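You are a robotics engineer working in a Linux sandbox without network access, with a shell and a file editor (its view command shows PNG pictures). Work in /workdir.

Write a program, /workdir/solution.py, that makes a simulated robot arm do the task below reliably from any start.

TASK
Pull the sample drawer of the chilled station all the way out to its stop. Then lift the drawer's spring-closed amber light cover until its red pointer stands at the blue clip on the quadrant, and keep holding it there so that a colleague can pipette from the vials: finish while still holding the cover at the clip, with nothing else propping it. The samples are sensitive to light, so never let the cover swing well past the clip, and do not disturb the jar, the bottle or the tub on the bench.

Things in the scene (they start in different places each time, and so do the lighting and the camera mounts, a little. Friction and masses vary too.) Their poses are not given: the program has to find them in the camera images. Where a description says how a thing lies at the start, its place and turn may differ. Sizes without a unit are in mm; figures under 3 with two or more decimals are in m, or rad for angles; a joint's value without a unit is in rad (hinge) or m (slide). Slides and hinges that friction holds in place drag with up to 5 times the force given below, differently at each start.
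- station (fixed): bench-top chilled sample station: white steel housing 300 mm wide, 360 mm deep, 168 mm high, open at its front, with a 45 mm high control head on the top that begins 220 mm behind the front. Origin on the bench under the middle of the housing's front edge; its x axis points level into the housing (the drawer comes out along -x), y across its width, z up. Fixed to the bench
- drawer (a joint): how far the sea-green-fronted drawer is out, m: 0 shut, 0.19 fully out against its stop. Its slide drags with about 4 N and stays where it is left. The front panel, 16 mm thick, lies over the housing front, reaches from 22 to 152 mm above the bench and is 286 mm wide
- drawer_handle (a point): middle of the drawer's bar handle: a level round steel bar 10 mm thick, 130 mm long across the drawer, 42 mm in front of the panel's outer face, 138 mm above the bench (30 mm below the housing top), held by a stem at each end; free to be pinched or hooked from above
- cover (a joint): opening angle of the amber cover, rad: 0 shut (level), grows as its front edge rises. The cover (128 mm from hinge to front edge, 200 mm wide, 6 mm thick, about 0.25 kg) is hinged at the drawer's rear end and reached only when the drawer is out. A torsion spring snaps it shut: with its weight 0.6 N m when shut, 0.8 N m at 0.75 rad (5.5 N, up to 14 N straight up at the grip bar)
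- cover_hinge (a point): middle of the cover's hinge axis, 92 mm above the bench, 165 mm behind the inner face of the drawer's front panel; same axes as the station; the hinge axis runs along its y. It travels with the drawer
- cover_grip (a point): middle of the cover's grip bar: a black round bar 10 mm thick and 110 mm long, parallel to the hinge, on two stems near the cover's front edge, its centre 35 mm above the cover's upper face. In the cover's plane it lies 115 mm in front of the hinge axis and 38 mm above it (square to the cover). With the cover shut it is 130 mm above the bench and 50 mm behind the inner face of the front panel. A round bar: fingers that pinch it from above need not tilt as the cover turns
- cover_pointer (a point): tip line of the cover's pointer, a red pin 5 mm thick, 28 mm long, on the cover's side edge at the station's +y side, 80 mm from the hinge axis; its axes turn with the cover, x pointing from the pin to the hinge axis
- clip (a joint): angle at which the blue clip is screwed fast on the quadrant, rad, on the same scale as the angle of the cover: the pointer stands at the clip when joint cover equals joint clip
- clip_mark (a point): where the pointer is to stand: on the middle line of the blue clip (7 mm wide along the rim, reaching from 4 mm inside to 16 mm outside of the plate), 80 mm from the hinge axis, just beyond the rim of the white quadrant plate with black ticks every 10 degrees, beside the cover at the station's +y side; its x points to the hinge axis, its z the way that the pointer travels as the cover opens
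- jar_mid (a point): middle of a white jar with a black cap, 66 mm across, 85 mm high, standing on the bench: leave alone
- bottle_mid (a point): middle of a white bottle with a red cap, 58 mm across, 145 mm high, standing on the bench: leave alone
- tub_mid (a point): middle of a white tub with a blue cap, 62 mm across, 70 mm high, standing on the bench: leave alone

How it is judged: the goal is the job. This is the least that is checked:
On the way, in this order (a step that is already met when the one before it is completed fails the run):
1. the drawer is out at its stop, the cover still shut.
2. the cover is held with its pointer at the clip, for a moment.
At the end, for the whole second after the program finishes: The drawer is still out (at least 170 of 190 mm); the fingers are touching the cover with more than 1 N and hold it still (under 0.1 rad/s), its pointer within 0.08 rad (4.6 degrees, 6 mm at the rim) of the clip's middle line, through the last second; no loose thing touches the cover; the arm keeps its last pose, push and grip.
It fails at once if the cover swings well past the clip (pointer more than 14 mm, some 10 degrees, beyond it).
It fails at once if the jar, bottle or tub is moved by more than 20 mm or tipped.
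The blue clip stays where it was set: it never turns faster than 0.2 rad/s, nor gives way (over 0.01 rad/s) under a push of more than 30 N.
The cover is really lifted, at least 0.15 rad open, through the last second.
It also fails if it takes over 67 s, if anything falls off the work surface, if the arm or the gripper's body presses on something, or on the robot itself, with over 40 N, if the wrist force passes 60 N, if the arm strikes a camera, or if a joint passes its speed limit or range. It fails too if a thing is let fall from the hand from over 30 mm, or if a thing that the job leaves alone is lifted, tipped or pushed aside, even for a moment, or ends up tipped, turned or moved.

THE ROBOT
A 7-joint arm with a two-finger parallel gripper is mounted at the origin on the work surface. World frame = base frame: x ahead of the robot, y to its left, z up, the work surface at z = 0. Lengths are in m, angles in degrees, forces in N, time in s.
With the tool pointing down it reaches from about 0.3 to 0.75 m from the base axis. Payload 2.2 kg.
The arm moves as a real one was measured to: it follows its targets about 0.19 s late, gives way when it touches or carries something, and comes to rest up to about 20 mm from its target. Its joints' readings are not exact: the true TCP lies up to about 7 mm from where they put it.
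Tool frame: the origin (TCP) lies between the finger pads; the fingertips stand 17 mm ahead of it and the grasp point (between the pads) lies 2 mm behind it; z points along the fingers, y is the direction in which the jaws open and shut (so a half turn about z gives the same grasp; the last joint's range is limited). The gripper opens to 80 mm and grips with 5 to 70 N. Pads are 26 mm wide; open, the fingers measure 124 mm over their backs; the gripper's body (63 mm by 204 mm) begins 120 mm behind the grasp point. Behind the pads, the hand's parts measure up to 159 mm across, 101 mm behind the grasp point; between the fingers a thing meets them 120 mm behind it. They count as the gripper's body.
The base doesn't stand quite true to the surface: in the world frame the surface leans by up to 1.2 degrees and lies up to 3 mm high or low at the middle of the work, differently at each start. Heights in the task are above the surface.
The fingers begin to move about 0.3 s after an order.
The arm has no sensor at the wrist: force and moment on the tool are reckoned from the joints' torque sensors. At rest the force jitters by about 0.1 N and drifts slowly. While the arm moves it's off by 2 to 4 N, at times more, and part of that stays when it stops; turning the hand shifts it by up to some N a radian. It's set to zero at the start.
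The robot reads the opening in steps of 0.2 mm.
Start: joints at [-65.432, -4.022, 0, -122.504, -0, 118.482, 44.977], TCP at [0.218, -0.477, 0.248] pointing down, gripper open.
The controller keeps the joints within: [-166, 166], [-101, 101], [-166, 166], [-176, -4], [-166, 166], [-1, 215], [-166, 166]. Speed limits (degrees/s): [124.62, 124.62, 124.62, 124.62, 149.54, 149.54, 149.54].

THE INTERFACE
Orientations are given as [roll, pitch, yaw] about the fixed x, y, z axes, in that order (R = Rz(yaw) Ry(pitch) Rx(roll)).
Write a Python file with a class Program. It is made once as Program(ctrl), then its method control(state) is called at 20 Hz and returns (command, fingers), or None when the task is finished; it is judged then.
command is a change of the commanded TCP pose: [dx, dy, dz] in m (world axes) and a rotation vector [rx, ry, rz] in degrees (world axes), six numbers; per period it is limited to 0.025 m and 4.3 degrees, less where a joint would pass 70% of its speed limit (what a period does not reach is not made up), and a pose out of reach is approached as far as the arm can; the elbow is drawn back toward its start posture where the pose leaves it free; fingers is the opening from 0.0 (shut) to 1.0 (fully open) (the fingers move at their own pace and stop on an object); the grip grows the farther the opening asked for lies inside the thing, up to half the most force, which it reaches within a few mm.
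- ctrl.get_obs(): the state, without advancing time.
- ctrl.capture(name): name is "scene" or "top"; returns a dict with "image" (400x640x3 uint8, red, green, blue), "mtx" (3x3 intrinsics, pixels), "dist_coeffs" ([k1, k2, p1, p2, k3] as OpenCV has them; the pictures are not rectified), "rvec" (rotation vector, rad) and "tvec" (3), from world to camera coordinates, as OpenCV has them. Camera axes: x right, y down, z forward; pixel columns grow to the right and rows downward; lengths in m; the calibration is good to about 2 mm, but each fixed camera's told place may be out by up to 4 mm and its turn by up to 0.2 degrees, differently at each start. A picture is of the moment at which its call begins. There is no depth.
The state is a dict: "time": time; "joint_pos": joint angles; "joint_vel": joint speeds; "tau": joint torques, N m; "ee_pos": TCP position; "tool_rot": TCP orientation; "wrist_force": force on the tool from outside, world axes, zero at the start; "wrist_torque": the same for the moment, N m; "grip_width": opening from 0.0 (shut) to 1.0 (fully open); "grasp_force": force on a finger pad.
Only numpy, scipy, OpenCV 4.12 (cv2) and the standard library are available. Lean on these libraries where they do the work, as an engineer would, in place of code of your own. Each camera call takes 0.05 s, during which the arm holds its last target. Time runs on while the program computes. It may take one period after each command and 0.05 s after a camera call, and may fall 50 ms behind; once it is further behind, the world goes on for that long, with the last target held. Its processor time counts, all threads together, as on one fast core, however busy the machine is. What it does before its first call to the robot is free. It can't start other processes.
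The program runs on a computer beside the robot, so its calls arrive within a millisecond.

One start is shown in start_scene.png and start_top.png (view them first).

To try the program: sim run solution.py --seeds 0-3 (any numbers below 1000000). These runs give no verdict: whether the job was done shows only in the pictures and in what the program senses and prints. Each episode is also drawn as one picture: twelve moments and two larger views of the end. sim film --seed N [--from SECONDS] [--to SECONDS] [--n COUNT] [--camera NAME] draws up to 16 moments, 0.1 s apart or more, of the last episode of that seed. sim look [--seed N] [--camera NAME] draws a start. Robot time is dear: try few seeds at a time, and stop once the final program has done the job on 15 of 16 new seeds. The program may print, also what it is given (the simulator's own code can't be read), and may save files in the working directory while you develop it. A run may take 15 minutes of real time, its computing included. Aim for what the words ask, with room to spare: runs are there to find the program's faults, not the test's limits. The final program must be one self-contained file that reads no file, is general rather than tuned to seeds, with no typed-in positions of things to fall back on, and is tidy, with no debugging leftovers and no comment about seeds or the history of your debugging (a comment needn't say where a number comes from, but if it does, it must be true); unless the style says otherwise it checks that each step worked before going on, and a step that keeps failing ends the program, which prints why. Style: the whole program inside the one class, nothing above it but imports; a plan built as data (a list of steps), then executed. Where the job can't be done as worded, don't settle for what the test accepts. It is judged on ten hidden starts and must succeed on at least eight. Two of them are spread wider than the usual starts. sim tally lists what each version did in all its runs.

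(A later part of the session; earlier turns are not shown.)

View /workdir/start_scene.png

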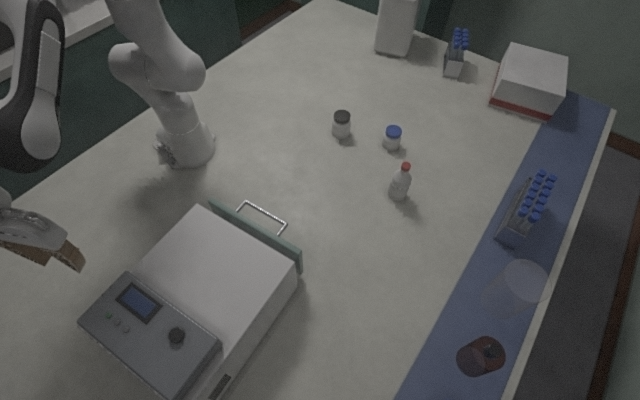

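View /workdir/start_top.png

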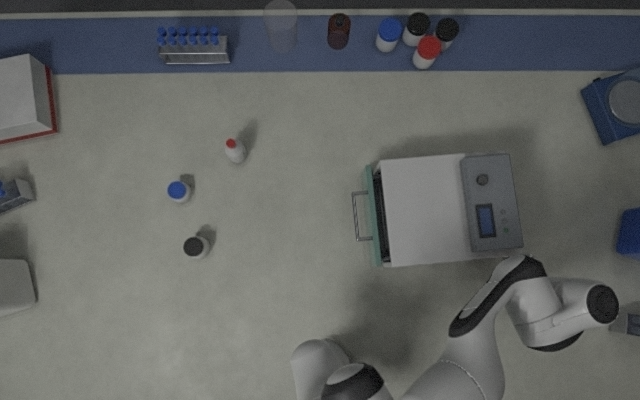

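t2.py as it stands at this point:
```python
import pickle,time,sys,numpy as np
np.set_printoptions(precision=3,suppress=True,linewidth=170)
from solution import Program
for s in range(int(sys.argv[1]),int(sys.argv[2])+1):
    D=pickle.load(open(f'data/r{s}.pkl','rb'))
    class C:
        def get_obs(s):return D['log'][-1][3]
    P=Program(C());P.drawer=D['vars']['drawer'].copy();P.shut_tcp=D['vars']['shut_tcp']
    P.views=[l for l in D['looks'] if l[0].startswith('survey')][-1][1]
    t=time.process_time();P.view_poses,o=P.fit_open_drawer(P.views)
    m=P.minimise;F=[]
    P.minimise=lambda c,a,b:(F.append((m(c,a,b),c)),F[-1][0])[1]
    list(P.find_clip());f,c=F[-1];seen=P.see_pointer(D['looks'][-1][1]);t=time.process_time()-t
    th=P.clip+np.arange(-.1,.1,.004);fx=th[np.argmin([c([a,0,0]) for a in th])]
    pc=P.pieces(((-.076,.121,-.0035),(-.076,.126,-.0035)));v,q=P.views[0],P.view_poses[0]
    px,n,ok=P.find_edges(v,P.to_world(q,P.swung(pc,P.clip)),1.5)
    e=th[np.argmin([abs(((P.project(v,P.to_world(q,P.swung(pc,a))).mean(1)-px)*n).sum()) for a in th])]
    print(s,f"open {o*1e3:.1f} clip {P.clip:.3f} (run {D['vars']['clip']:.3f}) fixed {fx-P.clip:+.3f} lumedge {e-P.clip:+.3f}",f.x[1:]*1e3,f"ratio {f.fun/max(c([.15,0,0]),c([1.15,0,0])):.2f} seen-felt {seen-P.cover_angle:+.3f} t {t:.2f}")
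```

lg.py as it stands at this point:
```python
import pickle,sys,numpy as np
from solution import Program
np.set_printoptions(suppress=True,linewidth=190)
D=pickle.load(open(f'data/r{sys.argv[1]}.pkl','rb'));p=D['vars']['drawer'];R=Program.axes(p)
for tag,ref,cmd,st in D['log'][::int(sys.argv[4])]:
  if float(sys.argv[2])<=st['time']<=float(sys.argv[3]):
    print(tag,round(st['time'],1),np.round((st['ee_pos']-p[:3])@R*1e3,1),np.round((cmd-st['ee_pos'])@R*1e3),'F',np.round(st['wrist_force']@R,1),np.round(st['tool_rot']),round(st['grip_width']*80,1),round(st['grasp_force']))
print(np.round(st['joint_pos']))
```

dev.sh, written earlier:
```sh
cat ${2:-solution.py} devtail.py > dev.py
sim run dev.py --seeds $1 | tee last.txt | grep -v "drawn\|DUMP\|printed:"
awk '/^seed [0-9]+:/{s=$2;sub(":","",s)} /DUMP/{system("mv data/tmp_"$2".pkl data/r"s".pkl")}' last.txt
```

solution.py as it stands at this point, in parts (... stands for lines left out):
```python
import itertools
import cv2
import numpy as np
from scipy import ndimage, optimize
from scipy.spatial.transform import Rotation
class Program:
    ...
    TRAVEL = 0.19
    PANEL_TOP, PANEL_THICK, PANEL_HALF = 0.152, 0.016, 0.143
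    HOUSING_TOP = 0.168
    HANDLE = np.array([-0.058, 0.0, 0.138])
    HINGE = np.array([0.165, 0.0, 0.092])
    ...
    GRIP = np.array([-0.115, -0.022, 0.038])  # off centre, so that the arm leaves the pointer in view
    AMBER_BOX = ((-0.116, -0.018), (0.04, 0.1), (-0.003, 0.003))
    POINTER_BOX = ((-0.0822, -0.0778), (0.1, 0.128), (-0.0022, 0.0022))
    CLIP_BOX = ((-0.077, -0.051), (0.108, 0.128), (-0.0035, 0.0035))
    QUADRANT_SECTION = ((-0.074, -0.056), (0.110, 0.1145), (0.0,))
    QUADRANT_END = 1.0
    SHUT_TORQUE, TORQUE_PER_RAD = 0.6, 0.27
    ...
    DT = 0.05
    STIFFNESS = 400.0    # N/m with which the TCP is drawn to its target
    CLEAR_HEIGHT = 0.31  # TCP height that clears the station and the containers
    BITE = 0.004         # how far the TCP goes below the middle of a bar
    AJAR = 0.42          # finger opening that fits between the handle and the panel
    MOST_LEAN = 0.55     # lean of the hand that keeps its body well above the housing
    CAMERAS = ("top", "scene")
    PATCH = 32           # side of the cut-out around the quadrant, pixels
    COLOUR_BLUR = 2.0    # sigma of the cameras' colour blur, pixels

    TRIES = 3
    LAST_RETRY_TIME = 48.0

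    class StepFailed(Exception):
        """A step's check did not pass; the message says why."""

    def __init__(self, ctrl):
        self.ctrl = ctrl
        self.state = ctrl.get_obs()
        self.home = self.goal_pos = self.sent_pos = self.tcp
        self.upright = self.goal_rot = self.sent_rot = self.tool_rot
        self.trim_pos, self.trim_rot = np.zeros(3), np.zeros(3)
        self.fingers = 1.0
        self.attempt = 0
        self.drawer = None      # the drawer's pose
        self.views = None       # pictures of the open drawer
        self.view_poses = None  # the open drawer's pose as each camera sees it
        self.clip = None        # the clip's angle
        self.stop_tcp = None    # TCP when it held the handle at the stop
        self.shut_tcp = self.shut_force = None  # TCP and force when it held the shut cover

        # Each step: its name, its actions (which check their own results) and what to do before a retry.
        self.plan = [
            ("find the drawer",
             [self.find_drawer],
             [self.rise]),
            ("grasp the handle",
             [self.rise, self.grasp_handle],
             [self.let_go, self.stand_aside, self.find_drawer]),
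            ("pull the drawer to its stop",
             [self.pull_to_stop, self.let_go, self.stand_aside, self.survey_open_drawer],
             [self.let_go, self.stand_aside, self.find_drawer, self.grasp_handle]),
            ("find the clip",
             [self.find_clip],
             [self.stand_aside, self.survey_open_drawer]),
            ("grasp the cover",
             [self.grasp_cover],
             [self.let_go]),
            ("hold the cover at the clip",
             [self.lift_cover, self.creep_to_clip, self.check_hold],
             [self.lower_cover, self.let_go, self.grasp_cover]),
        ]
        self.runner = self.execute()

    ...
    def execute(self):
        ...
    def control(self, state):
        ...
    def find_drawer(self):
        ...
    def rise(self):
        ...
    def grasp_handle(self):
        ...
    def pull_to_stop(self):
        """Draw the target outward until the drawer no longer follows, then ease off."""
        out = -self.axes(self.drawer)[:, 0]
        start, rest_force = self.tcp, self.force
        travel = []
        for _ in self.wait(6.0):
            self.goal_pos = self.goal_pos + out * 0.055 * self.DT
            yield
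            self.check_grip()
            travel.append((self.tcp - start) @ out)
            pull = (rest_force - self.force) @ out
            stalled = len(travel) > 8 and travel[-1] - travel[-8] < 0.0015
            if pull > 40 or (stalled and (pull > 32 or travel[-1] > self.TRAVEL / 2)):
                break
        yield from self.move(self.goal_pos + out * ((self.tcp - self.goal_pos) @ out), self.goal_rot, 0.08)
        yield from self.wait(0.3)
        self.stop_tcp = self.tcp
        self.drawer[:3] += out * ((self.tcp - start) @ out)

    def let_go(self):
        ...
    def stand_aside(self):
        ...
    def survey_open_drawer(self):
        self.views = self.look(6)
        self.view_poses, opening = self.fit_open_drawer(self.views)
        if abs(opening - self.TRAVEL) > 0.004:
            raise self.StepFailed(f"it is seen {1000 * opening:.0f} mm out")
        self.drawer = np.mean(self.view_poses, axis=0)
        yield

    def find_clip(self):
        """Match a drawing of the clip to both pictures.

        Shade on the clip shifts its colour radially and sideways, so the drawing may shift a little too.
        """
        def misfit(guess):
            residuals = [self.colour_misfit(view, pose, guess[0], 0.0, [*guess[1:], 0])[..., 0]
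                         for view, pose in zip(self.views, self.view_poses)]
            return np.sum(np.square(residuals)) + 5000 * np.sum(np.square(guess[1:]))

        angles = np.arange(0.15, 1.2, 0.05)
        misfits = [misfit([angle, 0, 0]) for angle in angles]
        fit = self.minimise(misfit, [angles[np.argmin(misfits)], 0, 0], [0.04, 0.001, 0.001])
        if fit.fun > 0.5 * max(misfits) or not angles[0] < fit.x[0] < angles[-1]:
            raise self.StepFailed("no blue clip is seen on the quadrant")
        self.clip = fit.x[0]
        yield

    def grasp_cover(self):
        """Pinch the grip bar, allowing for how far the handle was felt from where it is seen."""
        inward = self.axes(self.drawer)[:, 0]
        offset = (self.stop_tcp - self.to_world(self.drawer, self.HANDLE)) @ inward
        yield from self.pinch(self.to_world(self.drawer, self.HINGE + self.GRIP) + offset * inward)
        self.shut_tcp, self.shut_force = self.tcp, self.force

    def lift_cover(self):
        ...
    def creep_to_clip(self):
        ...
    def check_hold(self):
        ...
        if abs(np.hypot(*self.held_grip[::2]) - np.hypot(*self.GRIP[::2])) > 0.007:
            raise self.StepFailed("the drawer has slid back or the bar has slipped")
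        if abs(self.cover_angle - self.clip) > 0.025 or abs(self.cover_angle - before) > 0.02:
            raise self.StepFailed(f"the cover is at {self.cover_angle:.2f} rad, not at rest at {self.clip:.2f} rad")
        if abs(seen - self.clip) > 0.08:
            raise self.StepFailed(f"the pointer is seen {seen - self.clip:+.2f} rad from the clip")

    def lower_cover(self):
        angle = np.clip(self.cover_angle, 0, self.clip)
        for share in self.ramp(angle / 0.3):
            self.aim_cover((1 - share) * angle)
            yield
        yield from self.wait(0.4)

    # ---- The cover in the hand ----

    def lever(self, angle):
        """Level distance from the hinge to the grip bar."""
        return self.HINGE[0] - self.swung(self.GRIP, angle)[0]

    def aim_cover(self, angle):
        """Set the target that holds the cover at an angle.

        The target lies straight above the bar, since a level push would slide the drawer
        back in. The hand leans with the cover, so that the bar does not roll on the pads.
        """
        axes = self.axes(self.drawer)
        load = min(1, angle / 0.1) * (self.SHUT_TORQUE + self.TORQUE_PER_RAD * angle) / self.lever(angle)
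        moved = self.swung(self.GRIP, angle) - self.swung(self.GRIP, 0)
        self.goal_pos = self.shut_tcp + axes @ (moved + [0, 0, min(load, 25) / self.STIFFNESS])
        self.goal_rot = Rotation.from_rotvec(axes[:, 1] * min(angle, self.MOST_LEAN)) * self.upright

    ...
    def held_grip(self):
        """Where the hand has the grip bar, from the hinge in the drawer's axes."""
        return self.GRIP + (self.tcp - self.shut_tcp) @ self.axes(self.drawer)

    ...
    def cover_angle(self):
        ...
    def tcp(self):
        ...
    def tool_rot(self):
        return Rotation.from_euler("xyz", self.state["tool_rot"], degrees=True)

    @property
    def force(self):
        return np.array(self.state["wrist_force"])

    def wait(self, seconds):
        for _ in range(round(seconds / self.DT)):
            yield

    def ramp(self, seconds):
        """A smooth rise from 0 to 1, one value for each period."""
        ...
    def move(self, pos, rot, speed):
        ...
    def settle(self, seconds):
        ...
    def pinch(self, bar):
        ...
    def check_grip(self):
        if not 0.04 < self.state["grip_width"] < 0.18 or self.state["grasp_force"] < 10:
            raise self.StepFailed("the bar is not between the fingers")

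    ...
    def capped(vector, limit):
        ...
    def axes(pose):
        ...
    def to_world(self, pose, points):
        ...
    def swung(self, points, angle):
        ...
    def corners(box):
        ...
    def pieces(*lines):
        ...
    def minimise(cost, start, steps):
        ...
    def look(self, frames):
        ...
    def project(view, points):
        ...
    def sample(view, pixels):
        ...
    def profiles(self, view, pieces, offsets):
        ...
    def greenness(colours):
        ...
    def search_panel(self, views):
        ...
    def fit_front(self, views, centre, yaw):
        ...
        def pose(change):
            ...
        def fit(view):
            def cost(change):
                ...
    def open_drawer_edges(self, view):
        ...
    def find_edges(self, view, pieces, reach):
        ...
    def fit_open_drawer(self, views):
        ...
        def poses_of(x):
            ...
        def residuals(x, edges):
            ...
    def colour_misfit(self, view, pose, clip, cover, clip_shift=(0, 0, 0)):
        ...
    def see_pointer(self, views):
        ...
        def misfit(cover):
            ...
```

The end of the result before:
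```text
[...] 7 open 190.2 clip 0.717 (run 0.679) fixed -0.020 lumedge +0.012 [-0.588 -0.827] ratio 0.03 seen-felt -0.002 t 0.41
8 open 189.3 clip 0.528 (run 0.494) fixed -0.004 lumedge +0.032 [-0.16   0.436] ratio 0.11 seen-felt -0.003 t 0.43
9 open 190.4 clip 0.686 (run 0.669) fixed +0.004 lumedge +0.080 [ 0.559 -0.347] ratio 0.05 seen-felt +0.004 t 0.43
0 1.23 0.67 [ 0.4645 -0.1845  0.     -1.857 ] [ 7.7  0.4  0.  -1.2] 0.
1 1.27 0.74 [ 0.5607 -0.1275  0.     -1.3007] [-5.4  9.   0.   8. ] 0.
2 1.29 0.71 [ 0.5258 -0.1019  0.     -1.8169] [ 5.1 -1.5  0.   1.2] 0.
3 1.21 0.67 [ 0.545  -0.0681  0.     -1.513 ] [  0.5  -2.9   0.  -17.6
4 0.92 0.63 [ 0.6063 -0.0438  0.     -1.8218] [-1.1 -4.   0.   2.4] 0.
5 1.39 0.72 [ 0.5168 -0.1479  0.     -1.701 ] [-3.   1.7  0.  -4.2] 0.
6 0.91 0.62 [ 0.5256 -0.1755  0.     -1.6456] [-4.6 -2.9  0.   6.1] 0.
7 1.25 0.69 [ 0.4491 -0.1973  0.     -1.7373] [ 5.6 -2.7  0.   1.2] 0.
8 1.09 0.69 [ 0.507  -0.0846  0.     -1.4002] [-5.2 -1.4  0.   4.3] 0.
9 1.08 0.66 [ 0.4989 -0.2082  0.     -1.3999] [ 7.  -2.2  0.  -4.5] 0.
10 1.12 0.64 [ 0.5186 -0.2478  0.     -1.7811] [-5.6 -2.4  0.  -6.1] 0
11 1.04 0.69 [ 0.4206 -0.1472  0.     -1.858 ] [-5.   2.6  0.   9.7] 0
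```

```bash
cd /workdir; export OPENBLAS_NUM_THREADS=1; cat > t3.py <<'E'
import pickle,time,sys,numpy as np,cv2
from solution import Program
U,W=np.meshgrid(np.arange(-.095,-.035,.000125),np.arange(.145,.085,-.000125));acc=np.zeros((4,)+U.shape+(3,));n=0
for s in range(int(sys.argv[1]),int(sys.argv[2])+1):
    D=pickle.load(open(f'data/r{s}.pkl','rb'))
    class C:
        def get_obs(s):return D['log'][-1][3]
    P=Program(C());P.drawer=D['vars']['drawer'].copy();P.shut_tcp=D['vars']['shut_tcp']
    P.views=[l for l in D['looks'] if l[0].startswith('survey')][-1][1]
    P.view_poses,o=P.fit_open_drawer(P.views);list(P.find_clip());n+=1
    for k,(v,q) in enumerate(zip(P.views+D['looks'][-1][1],P.view_poses*2)):
        a=P.clip if k<2 else P.cover_angle
        acc[k]+=cv2.remap(v['image'],P.project(v,P.to_world(q,P.swung(np.dstack([U,W,U*0]),a))).astype(np.float32),None,cv2.INTER_LANCZOS4)
rows=[]
for grey in (0,1):
    r=[]
    for a in acc/n:
        if grey:a=np.dstack([a@[.3,.59,.11]]*3)*1.3
        im=np.clip(a[...,::-1]*200,0,255).astype(np.uint8).copy()
        for x in (-.08,-.076,-.064,-.052): im[::4,round((x+.095)/.000125)]=(0,255,255)
        for y in (.1,.108,.128): im[round((.145-y)/.000125),::4]=(0,255,255)
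        r.append(im)
    rows.append(np.hstack(r))
cv2.imwrite('pics/z.png',np.vstack(rows))
E
python3 t3.py 2 9
```

View /workdir/pics/z.png

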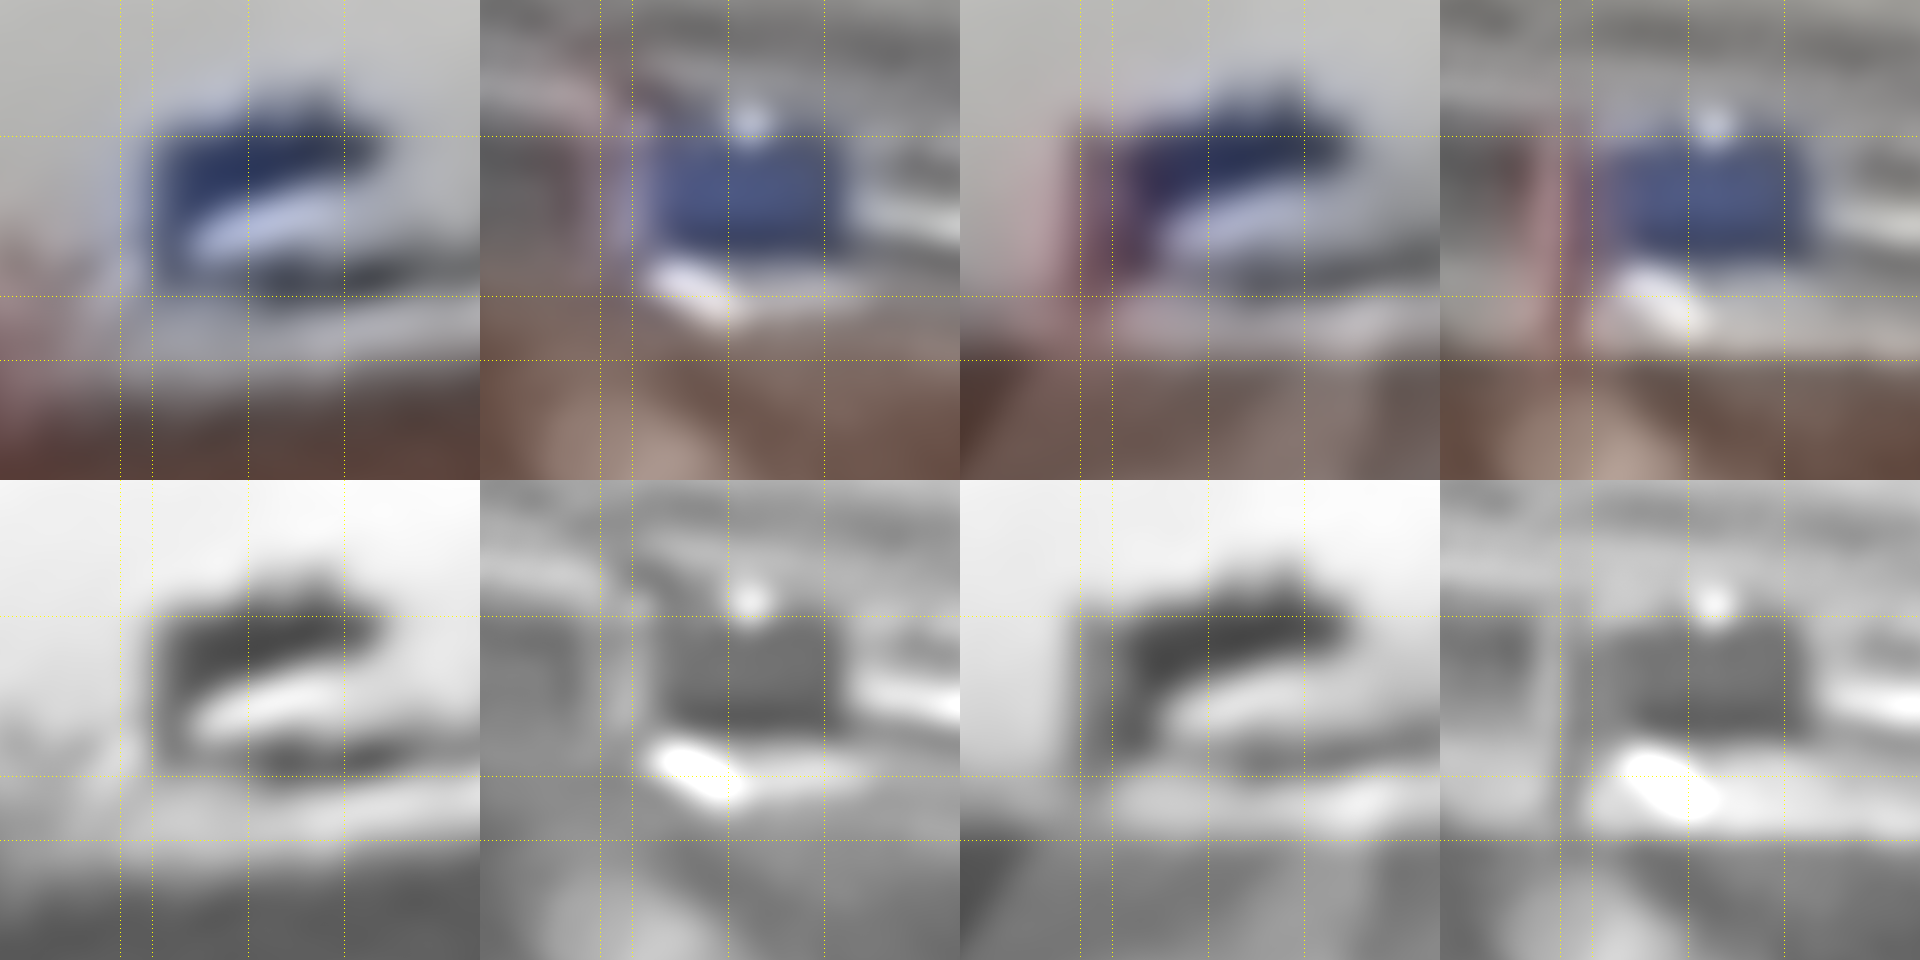

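```bash
cd /workdir; export OPENBLAS_NUM_THREADS=1; bash dev.sh 10-15; python3 t2.py 10 15
cat > t4.py <<'E'
import pickle,sys,numpy as np
from solution import Program
np.set_printoptions(precision=1,suppress=True,linewidth=200)
for s in range(int(sys.argv[1]),int(sys.argv[2])+1):
    D=pickle.load(open(f'data/r{s}.pkl','rb'));V=D['vars'];L=D['log'];R=Program.axes(V['drawer'])
    P=Program.__new__(Program);P.drawer=V['drawer'];P.shut_tcp=V['shut_tcp'];A=[];Fx=[]
    for l in L:
        if l[0].startswith(('lift','creep','check')): P.state=l[3];A.append(P.cover_angle);Fx.append((P.force-V['shut_force'])@R)
    o=[]
    for g in ('grasp_handle','grasp_cover'):
        w=[l[3] for l in L if l[0]==g+'/pinch/wait'];d=[l[3] for l in L if l[0].startswith(g) and l[3]['ee_pos'][2]<.19 and l[3]['time']<w[0]['time']]
        o+=[(w[-1]['ee_pos']-w[0]['ee_pos'])@R[:,0]*1e3,max(np.linalg.norm(x['wrist_force']-d[0]['wrist_force']) for x in d)]
    J=np.array([l[3]['joint_pos'] for l in L])
    print(s,'xy',V['drawer'][:2]*1e3,'yaw %.0f'%np.degrees(V['drawer'][3]),'centre shift/descent F',np.array(o),'over %.3f'%(max(A)-V['clip']),'dr %.1f'%((np.hypot(*P.held_grip[::2])-.12112)*1e3),'minFx %.1f'%np.min(Fx,0)[0],'F',Fx[-1],'jmargin %.0f'%min((J-[-166,-101,-166,-176,-166,-1,-166]).min(),([166,101,166,-4,166,215,166]-J).min()))
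E
python3 t4.py 10 15; python3 lg.py 10 26 70 8
```

```text
seed 10: ran (34.2 s, 0.7 s of it while the program computed)
  peaks (forces smoothed over 0.04 s; joint_speed as a share of its limit): {'wrist_N': 23.82, 'joint_speed': 0.25}
    Holding the cover at 0.437 rad; the clip is at 0.439 rad.
seed 11: ran (35.06 s, 0.76 s of it while the program computed)
  peaks (forces smoothed over 0.04 s; joint_speed as a share of its limit): {'wrist_N': 22.05, 'joint_speed': 0.27}
    Holding the cover at 0.719 rad; the clip is at 0.716 rad.
seed 12: ran (34.89 s, 0.74 s of it while the program computed)
  peaks (forces smoothed over 0.04 s; joint_speed as a share of its limit): {'wrist_N': 18.96, 'joint_speed': 0.27}
    Holding the cover at 0.521 rad; the clip is at 0.521 rad.
seed 13: ran (38.85 s, 0.7 s of it while the program computed)
  peaks (forces smoothed over 0.04 s; joint_speed as a share of its limit): {'wrist_N': 23.7, 'joint_speed': 0.33}
    Holding the cover at 0.722 rad; the clip is at 0.724 rad.
seed 14: ran (35.14 s, 0.59 s of it while the program computed)
  peaks (forces smoothed over 0.04 s; joint_speed as a share of its limit): {'wrist_N': 21.11, 'joint_speed': 0.27}
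    Holding the cover at 0.619 rad; the clip is at 0.621 rad.
seed 15: ran (34.93 s, 0.58 s of it while the program computed)
  peaks (forces smoothed over 0.04 s; joint_speed as a share of its limit): {'wrist_N': 25.1, 'joint_speed': 0.25}
    Holding the cover at 0.494 rad; the clip is at 0.496 rad.
6 run
10 open 190.6 clip 0.437 (run 0.439) fixed -0.008 lumedge +0.056 [ 0.073 -0.143] ratio 0.08 seen-felt +0.010 t 0.42
11 open 190.8 clip 0.719 (run 0.716) fixed +0.000 lumedge +0.008 [ 0.121 -0.205] ratio 0.02 seen-felt -0.011 t 0.45
12 open 191.7 clip 0.523 (run 0.521) fixed +0.008 lumedge -0.028 [ 0.391 -0.34 ] ratio 0.02 seen-felt +0.032 t 0.44
13 open 191.3 clip 0.719 (run 0.724) fixed +0.012 lumedge +0.068 [ 0.738 -0.135] ratio 0.02 seen-felt +0.048 t 0.44
14 open 190.3 clip 0.628 (run 0.621) fixed -0.008 lumedge -0.004 [-0.418  0.304] ratio 0.01 seen-felt +0.029 t 0.42
15 open 190.2 clip 0.484 (run 0.496) fixed +0.000 lumedge -0.056 [-0.091 -0.039] ratio 0.02 seen-felt -0.001 t 0.42
10 xy [554.1 -76.8] yaw -102 centre shift/descent F [2.8 2.9 0.6 2.7] over -0.003 dr 1.3 minFx -4.2 F [ -2.1   1.4 -11.8] jmargin 47
11 xy [473.5  32.6] yaw -106 centre shift/descent F [-3.8  2.1  0.1  2.9] over 0.003 dr 0.7 minFx -6.0 F [ -3.5   2.5 -16.4] jmargin 27
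12 xy [476.5 124.8] yaw -101 centre shift/descent F [-1.   3.4 -0.1  3.2] over -0.000 dr 1.9 minFx -5.3 F [ -3.5   0.4 -11.5] jmargin 27
13 xy [625.7 146.8] yaw -98 centre shift/descent F [-0.6  2.6 -2.3  3.8] over -0.002 dr 1.1 minFx -4.3 F [ -1.8   1.2 -20.3] jmargin 45
14 xy [476.3 -70.2] yaw -78 centre shift/descent F [6.8 2.4 1.2 1.9] over -0.002 dr 3.7 minFx -3.3 F [ -0.9  -0.2 -15.4] jmargin 33
15 xy [517.9  22.2] yaw -106 centre shift/descent F [0.5 2.9 0.1 2.5] over -0.002 dr 3.1 minFx -4.1 F [-2.8  0.4 -9.7] jmargin 36
grasp_cover/pinch/wait 26.0 [ 52.3 -23.2 126.9] [ 2.  3. -1.] F [ 0.9 -0.2  1.5] [-180.   -0.  -12.] 33.6 0
grasp_cover/pinch/wait 26.4 [ 52.9 -23.2 126.8] [ 1.  3. -1.] F [ 0.4 -0.2  1.1] [180.  -0. -12.] 6.6 35
lift_cover 26.8 [ 52.9 -23.2 126.9] [2. 2. 1.] F [ 0.4 -0.1  1.3] [180.  -0. -12.] 6.6 35
lift_cover 27.2 [ 53.  -23.2 126.8] [ 3.  2. 11.] F [-1.  -0.1  1.5] [180.  -0. -13.] 6.6 35
lift_cover 27.6 [ 52.9 -23.1 127.4] [ 7.  2. 26.] F [-1.3 -1.  -4.7] [-178.   -0.  -14.] 6.6 35
lift_cover 28.0 [ 56.8 -23.1 138.3] [ 7.  2. 26.] F [-1.8 -0.4 -7. ] [-174.   -0.  -14.] 6.6 35
lift_cover 28.4 [ 61.4 -23.3 147.9] [ 8.  2. 26.] F [-3.4  0.2 -7. ] [-169.    0.  -14.] 6.6 35
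lift_cover 28.8 [ 67.4 -23.5 158.1] [ 8.  2. 25.] F [-2.1  0.7 -8.2] [-164.    0.  -14.] 6.6 35
lift_cover 29.2 [ 73.6 -23.7 166.6] [ 5.  2. 22.] F [-0.3  2.3 -9.8] [-161.   -0.  -14.] 6.6 35
lift_cover/wait 29.6 [ 76.8 -23.7 170.5] [ 2.  2. 19.] F [-1.7  1.8 -9.3] [-159.   -0.  -14.] 6.6 35
creep_to_clip 30.0 [ 77.1 -23.7 170.7] [ 2.  2. 19.] F [-1.7  1.9 -9.5] [-159.   -0.  -14.] 6.6 35
creep_to_clip 30.4 [ 77.8 -23.7 171.5] [ 1.  2. 20.] F [-1.7  1.8 -9.6] [-159.   -0.  -14.] 6.6 35
creep_to_clip 30.8 [ 78.1 -23.7 171.9] [ 1.  2. 21.] F [-1.2  1.6 -9.6] [-159.   -0.  -14.] 6.6 35
creep_to_clip 31.2 [ 78.4 -23.7 172.2] [ 1.  2. 21.] F [-1.6  1.6 -9.6] [-159.   -0.  -14.] 6.6 35
creep_to_clip 31.6 [ 78.6 -23.7 172.5] [ 1.  2. 22.] F [ -1.4   1.4 -10.2] [-159.   -0.  -14.] 6.6 35
creep_to_clip 32.0 [ 78.7 -23.7 172.6] [ 1.  2. 22.] F [ -1.5   1.6 -10.2] [-159.   -0.  -14.] 6.6 35
check_hold/wait 32.8 [ 78.8 -23.7 172.8] [ 0.  2. 22.] F [ -1.4   1.4 -10.4] [-159.   -0.  -14.] 6.6 35
[ -25.    6.   -0. -123.   25.  123.   19.]
```

```bash
cd /workdir; export OPENBLAS_NUM_THREADS=1; python3 - <<'E'
s=open('solution.py').read()
def r(a,b):
    global s
    assert s.count(a)==1,a
    s=s.replace(a,b)
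r("self.shut_tcp = self.shut_force = None  # TCP and force when it held the shut cover","self.shut_bar = self.shut_force = None  # the bar's place and the force with the shut cover in hand")
r("self.shut_tcp, self.shut_force = self.tcp, self.force","self.shut_bar, self.shut_force = self.held_bar, self.force")
r("""        self.goal_pos = self.shut_tcp + axes @ (moved + [0, 0, min(load, 25) / self.STIFFNESS])
        self.goal_rot = Rotation.from_rotvec(axes[:, 1] * min(angle, self.MOST_LEAN)) * self.upright
""","""        lead = [-0.002, 0, min(load, 25) / self.STIFFNESS]
        self.goal_rot = Rotation.from_rotvec(axes[:, 1] * min(angle, self.MOST_LEAN)) * self.upright
        self.goal_pos = self.shut_bar + axes @ (moved + lead) + self.goal_rot.apply([0, 0, self.BITE])
""")
r("""The target lies straight above the bar, since a level push would slide the drawer
        back in. The hand leans with the cover, so that the bar does not roll on the pads.""","""The target lies above the bar and a little outward, since an inward push would slide the
        drawer back. The hand leans with the cover, so that the bar rolls little on the pads.""")
r("(self.tcp - self.shut_tcp) @","(self.held_bar - self.shut_bar) @")
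r("""    def wait(self""","""    @property
    def held_bar(self):
        return self.tcp - self.tool_rot.apply([0, 0, self.BITE])

    @property
    def holding(self):
        return 0.04 < self.state["grip_width"] < 0.18 and self.state["grasp_force"] > 10

    def wait(self""")
r("""if not 0.04 < self.state["grip_width"] < 0.18 or self.state["grasp_force"] < 10:""","if not self.holding:")
r("""    def lower_cover(self):
""","""    def lower_cover(self):
        if not self.holding:
            self.fingers = self.AJAR
""")
r("abs(opening - self.TRAVEL) > 0.004","opening < self.TRAVEL - 0.004")
r("LAST_RETRY_TIME = 48.0","LAST_RETRY_TIME = 45.0")
open('solution.py','w').write(s)
open('fault.py','w').write(s+'''
B0=Program
class Program(B0):
    n=m=k=0
    def grasp_handle(s):
        s.n+=1
        if s.n==1: s.drawer[2]+=.035
        yield from B0.grasp_handle(s)
    def check_hold(s):
        s.m+=1
        yield from B0.check_hold(s)
        if s.m==1: s.LAST_RETRY_TIME=60; print('t',s.state['time']); raise s.StepFailed('injected')
''')
open('fault2.py','w').write(s.replace("for _ in self.wait(6.0):","for _ in self.wait(6.0 if self.attempt else 3.0):").replace("self.clip = fit.x[0]","self.clip = 0.88; print('real clip',fit.x[0])").replace("> 0.08:","> 9:"))
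E
sed -i 's/shut_tcp/shut_bar/g' t2.py t3.py t4.py
bash dev.sh 0 fault.py; bash dev.sh 1 fault2.py; python3 t4.py 1 1
```

```text
seed 0: ran (64.78 s, 1.23 s of it while the program computed)
  peaks (forces smoothed over 0.04 s; joint_speed as a share of its limit): {'wrist_N': 21.2, 'joint_speed': 0.25}
    Trying again to grasp the handle: the bar is not between the fingers
    t 45.3833
    Trying again to hold the cover at the clip: injected
    Holding the cover at 0.706 rad; the clip is at 0.707 rad.
1 run
seed 1: ran (54.58 s, 1.33 s of it while the program computed)
  peaks (forces smoothed over 0.04 s; joint_speed as a share of its limit): {'wrist_N': 33.52, 'joint_speed': 0.27}
    Trying again to pull the drawer to its stop: the pictures do not show it fully out
    real clip 0.5108882306896962
    Holding the cover at 0.879 rad; the clip is at 0.880 rad.
1 run
1 xy [509.3  48.1] yaw -75 centre shift/descent F [-128.8    2.8    0.2    3. ] over -0.001 dr 1.4 minFx -1.8 F [  0.1   1.  -25.4] jmargin 40
```

```bash
cd /workdir; sed -i 's/LAST_RETRY_TIME = 45.0/LAST_RETRY_TIME = 43.0/' solution.py; sim run solution.py --seeds 100-107 | tee fin1.txt
```

```text
seed 100: ran (35.38 s, 0.68 s of it while the program computed)
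  peaks (forces smoothed over 0.04 s; joint_speed as a share of its limit): {'wrist_N': 18.07, 'joint_speed': 0.25}
  printed:
    Holding the cover at 0.577 rad; the clip is at 0.579 rad.
seed 101: ran (35.86 s, 0.71 s of it while the program computed)
  peaks (forces smoothed over 0.04 s; joint_speed as a share of its limit): {'wrist_N': 22.5, 'joint_speed': 0.27}
  printed:
    Holding the cover at 0.729 rad; the clip is at 0.731 rad.
seed 102: ran (35.93 s, 0.68 s of it while the program computed)
  peaks (forces smoothed over 0.04 s; joint_speed as a share of its limit): {'wrist_N': 24.81, 'joint_speed': 0.27}
  printed:
    Holding the cover at 0.610 rad; the clip is at 0.611 rad.
seed 103: ran (34.45 s, 0.75 s of it while the program computed)
  peaks (forces smoothed over 0.04 s; joint_speed as a share of its limit): {'wrist_N': 24.94, 'joint_speed': 0.27}
  printed:
    Holding the cover at 0.432 rad; the clip is at 0.435 rad.
seed 104: ran (37.72 s, 0.72 s of it while the program computed)
  peaks (forces smoothed over 0.04 s; joint_speed as a share of its limit): {'wrist_N': 17.24, 'joint_speed': 0.29}
  printed:
    Holding the cover at 0.683 rad; the clip is at 0.684 rad.
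seed 105: ran (36.09 s, 0.69 s of it while the program computed)
  peaks (forces smoothed over 0.04 s; joint_speed as a share of its limit): {'wrist_N': 24.14, 'joint_speed': 0.26}
  printed:
    Holding the cover at 0.499 rad; the clip is at 0.502 rad.
seed 106: ran (34.49 s, 0.54 s of it while the program computed)
  peaks (forces smoothed over 0.04 s; joint_speed as a share of its limit): {'wrist_N': 25.1, 'joint_speed': 0.26}
  printed:
    Holding the cover at 0.462 rad; the clip is at 0.465 rad.
seed 107: ran (34.82 s, 0.67 s of it while the program computed)
  peaks (forces smoothed over 0.04 s; joint_speed as a share of its limit): {'wrist_N': 25.35, 'joint_speed': 0.27}
  printed:
    Holding the cover at 0.374 rad; the clip is at 0.376 rad.
seed 100 drawn, picture: /workdir/pics/film_38_100.png
seed 101 drawn, picture: /workdir/pics/film_38_101.png
seed 102 drawn, picture: /workdir/pics/film_38_102.png
seed 103 drawn, picture: /workdir/pics/film_38_103.png
seed 104 drawn, picture: /workdir/pics/film_38_104.png
seed 105 drawn, picture: /workdir/pics/film_38_105.png
seed 106 drawn, picture: /workdir/pics/film_38_106.png
seed 107 drawn, picture: /workdir/pics/film_38_107.png
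8 run
```

```bash
cd /workdir; sim run solution.py --seeds 108-115 | tee fin2.txt | grep -v "drawn\|printed"; cat > e.py <<'E'
import cv2,numpy as np,re
F=[l.split()[-1] for f in ('fin1.txt','fin2.txt') for l in open(f) if 'drawn' in l]
T=[];Dd=[]
for f in F:
    im=cv2.imread(f);sc=im[675:,600:];top=im[675:,:600];r=[]
    for v,(y0,y1,x0,x1) in ((top,(104,300,230,400)),(sc,(190,380,235,400))):
        w=v.astype(float);b=cv2.GaussianBlur(w[...,0]-w[...,1],(0,0),2);a=cv2.GaussianBlur(np.maximum(w[...,2]-w[...,1]-6,0),(0,0),10)
        m=(b*a)[y0:y1,x0:x1];y,x=np.unravel_index(m.argmax(),m.shape)
        c=cv2.getRectSubPix(v,(60,60),(float(x+x0),float(y+y0)))
        r.append(cv2.convertScaleAbs(cv2.resize(c,None,fx=4,fy=4,interpolation=cv2.INTER_LANCZOS4),alpha=1.6))
    t=np.hstack(r);cv2.putText(t,f[-7:-4],(3,16),0,.6,(0,0,0),2);T.append(t)
    Dd.append(cv2.resize(cv2.convertScaleAbs(cv2.addWeighted(im[:225,:300],.5,im[450:675,900:],.5,0),alpha=1.5),None,fx=1.6,fy=1.6,interpolation=cv2.INTER_CUBIC))
g=lambda T:np.vstack([np.hstack(T[i:i+4]) for i in range(0,16,4)])
cv2.imwrite('pics/z.png',g(T));cv2.imwrite('pics/z2.png',g(Dd))
E
python3 e.py; sim tally
```

View /workdir/pics/z.png

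View /workdir/pics/z2.png

```text
seed 108: ran (36.59 s, 0.64 s of it while the program computed)
  peaks (forces smoothed over 0.04 s; joint_speed as a share of its limit): {'wrist_N': 19.44, 'joint_speed': 0.25}
    Holding the cover at 0.464 rad; the clip is at 0.467 rad.
seed 109: ran (35.98 s, 0.68 s of it while the program computed)
  peaks (forces smoothed over 0.04 s; joint_speed as a share of its limit): {'wrist_N': 17.5, 'joint_speed': 0.25}
    Holding the cover at 0.452 rad; the clip is at 0.454 rad.
seed 110: ran (37.27 s, 0.67 s of it while the program computed)
  peaks (forces smoothed over 0.04 s; joint_speed as a share of its limit): {'wrist_N': 23.75, 'joint_speed': 0.25}
    Holding the cover at 0.739 rad; the clip is at 0.739 rad.
seed 111: ran (34.68 s, 0.68 s of it while the program computed)
  peaks (forces smoothed over 0.04 s; joint_speed as a share of its limit): {'wrist_N': 19.38, 'joint_speed': 0.27}
    Holding the cover at 0.449 rad; the clip is at 0.451 rad.
seed 112: ran (35.06 s, 0.71 s of it while the program computed)
  peaks (forces smoothed over 0.04 s; joint_speed as a share of its limit): {'wrist_N': 24.09, 'joint_speed': 0.25}
    Holding the cover at 0.565 rad; the clip is at 0.568 rad.
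seed 113: ran (35.7 s, 0.65 s of it while the program computed)
  peaks (forces smoothed over 0.04 s; joint_speed as a share of its limit): {'wrist_N': 29.56, 'joint_speed': 0.27}
    Holding the cover at 0.700 rad; the clip is at 0.702 rad.
seed 114: ran (36.06 s, 0.71 s of it while the program computed)
  peaks (forces smoothed over 0.04 s; joint_speed as a share of its limit): {'wrist_N': 23.22, 'joint_speed': 0.26}
    Holding the cover at 0.607 rad; the clip is at 0.608 rad.
seed 115: ran (34.03 s, 0.68 s of it while the program computed)
  peaks (forces smoothed over 0.04 s; joint_speed as a share of its limit): {'wrist_N': 25.41, 'joint_speed': 0.28}
    Holding the cover at 0.421 rad; the clip is at 0.423 rad.
8 run
version 1, probe.py: 12 runs, on seeds 0-11; peak wrist force 0 N, highest fall 0 mm, largest shift of a thing to be left alone 0 mm
version 2, e1.py: 2 runs, on seeds 0-1; peak wrist force 35 N, highest fall 0 mm, largest shift of a thing to be left alone 0 mm
version 3, dev.py: 2 runs, on seeds 2-3; peak wrist force 24 N, highest fall 0 mm, largest shift of a thing to be left alone 0 mm
version 4, dev.py: 6 runs, on seeds 4-9; peak wrist force 25 N, highest fall 0 mm, largest shift of a thing to be left alone 0 mm
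version 5, dev.py: 6 runs, on seeds 10-15; peak wrist force 25 N, highest fall 0 mm, largest shift of a thing to be left alone 0 mm
version 6, dev.py: 1 runs, on seeds 0; peak wrist force 21 N, highest fall 0 mm, largest shift of a thing to be left alone 0 mm
version 7, dev.py: 1 runs, on seeds 1; peak wrist force 34 N, highest fall 0 mm, largest shift of a thing to be left alone 0 mm
version 8, solution.py as it stands: 16 runs, on seeds 100-115; peak wrist force 30 N, highest fall 0 mm, largest shift of a thing to be left alone 0 mm
```

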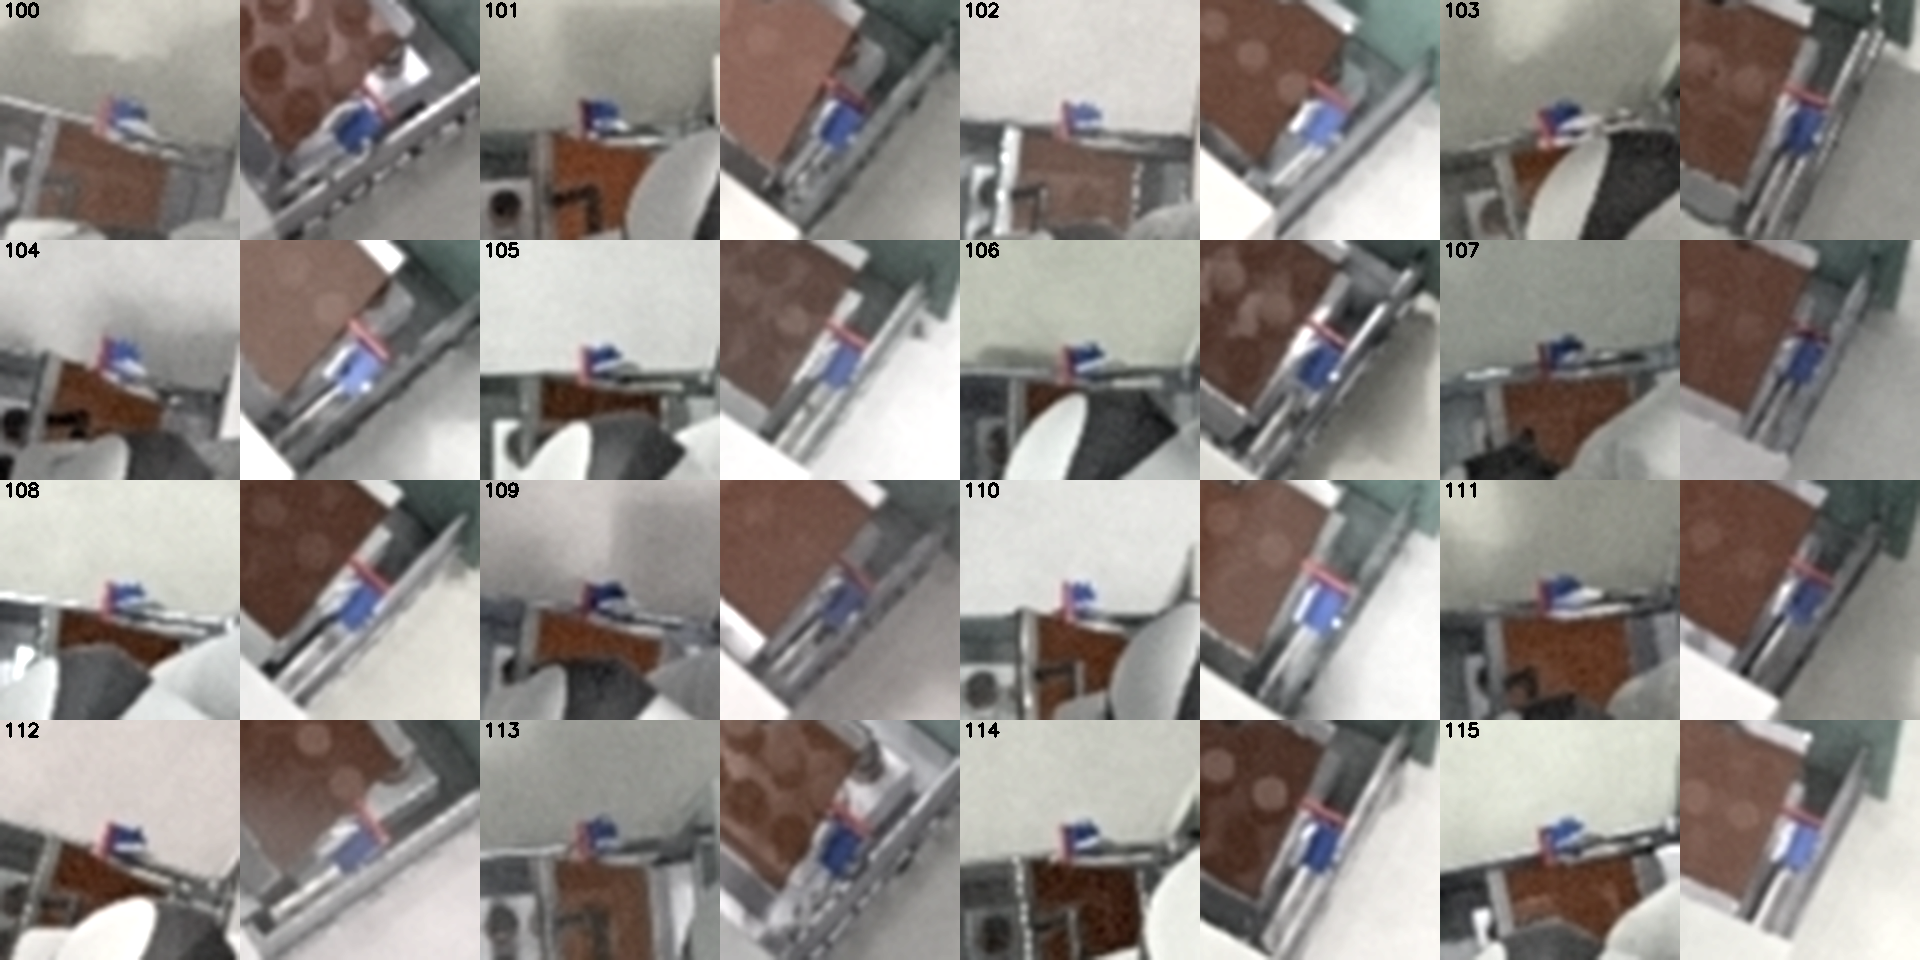

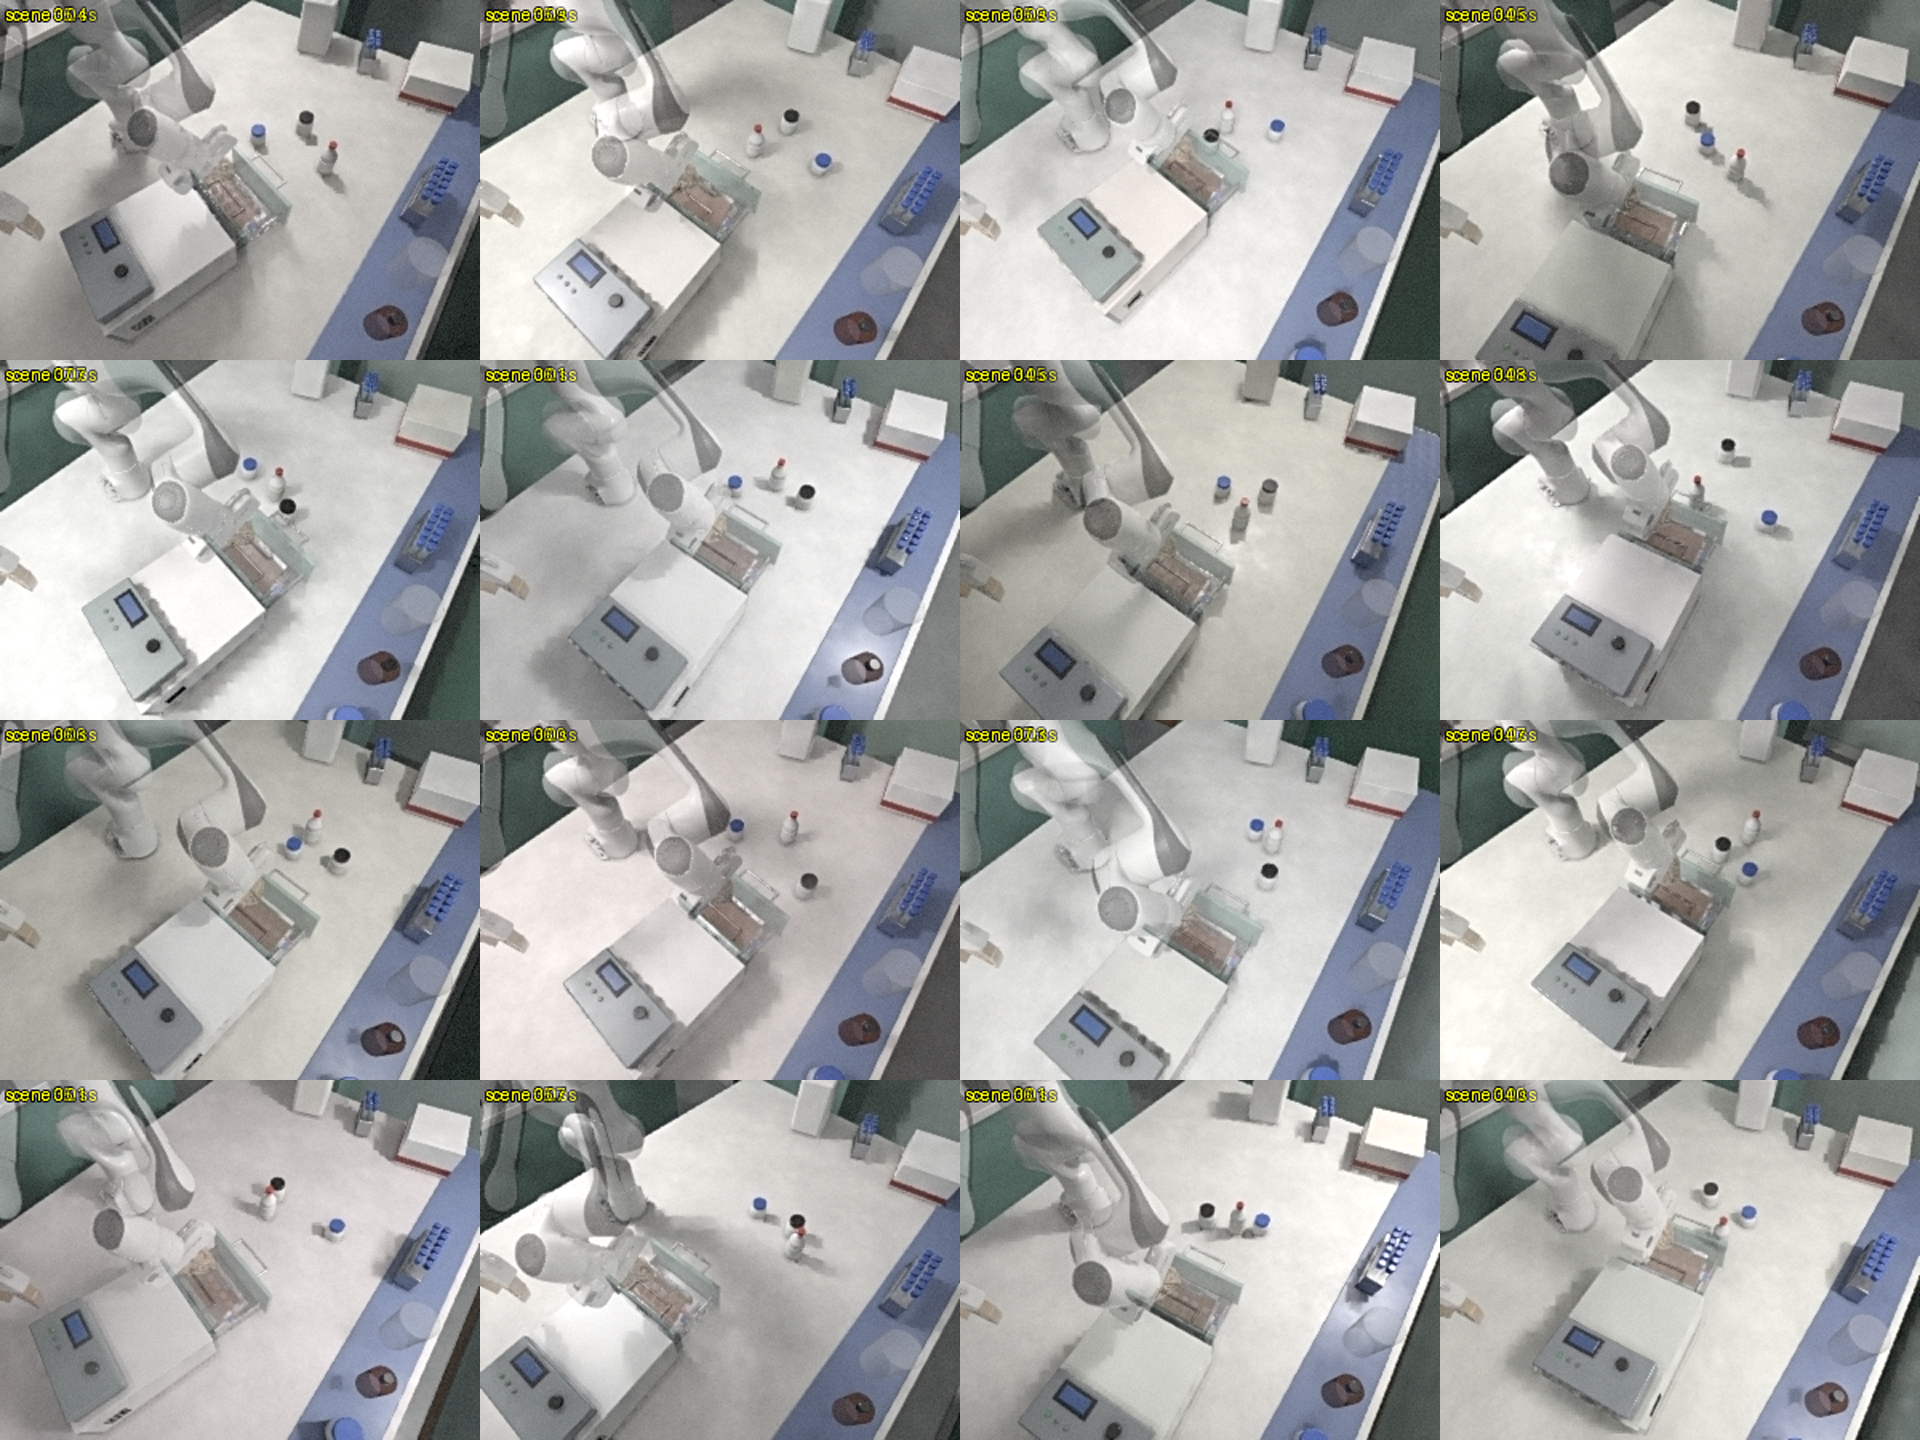

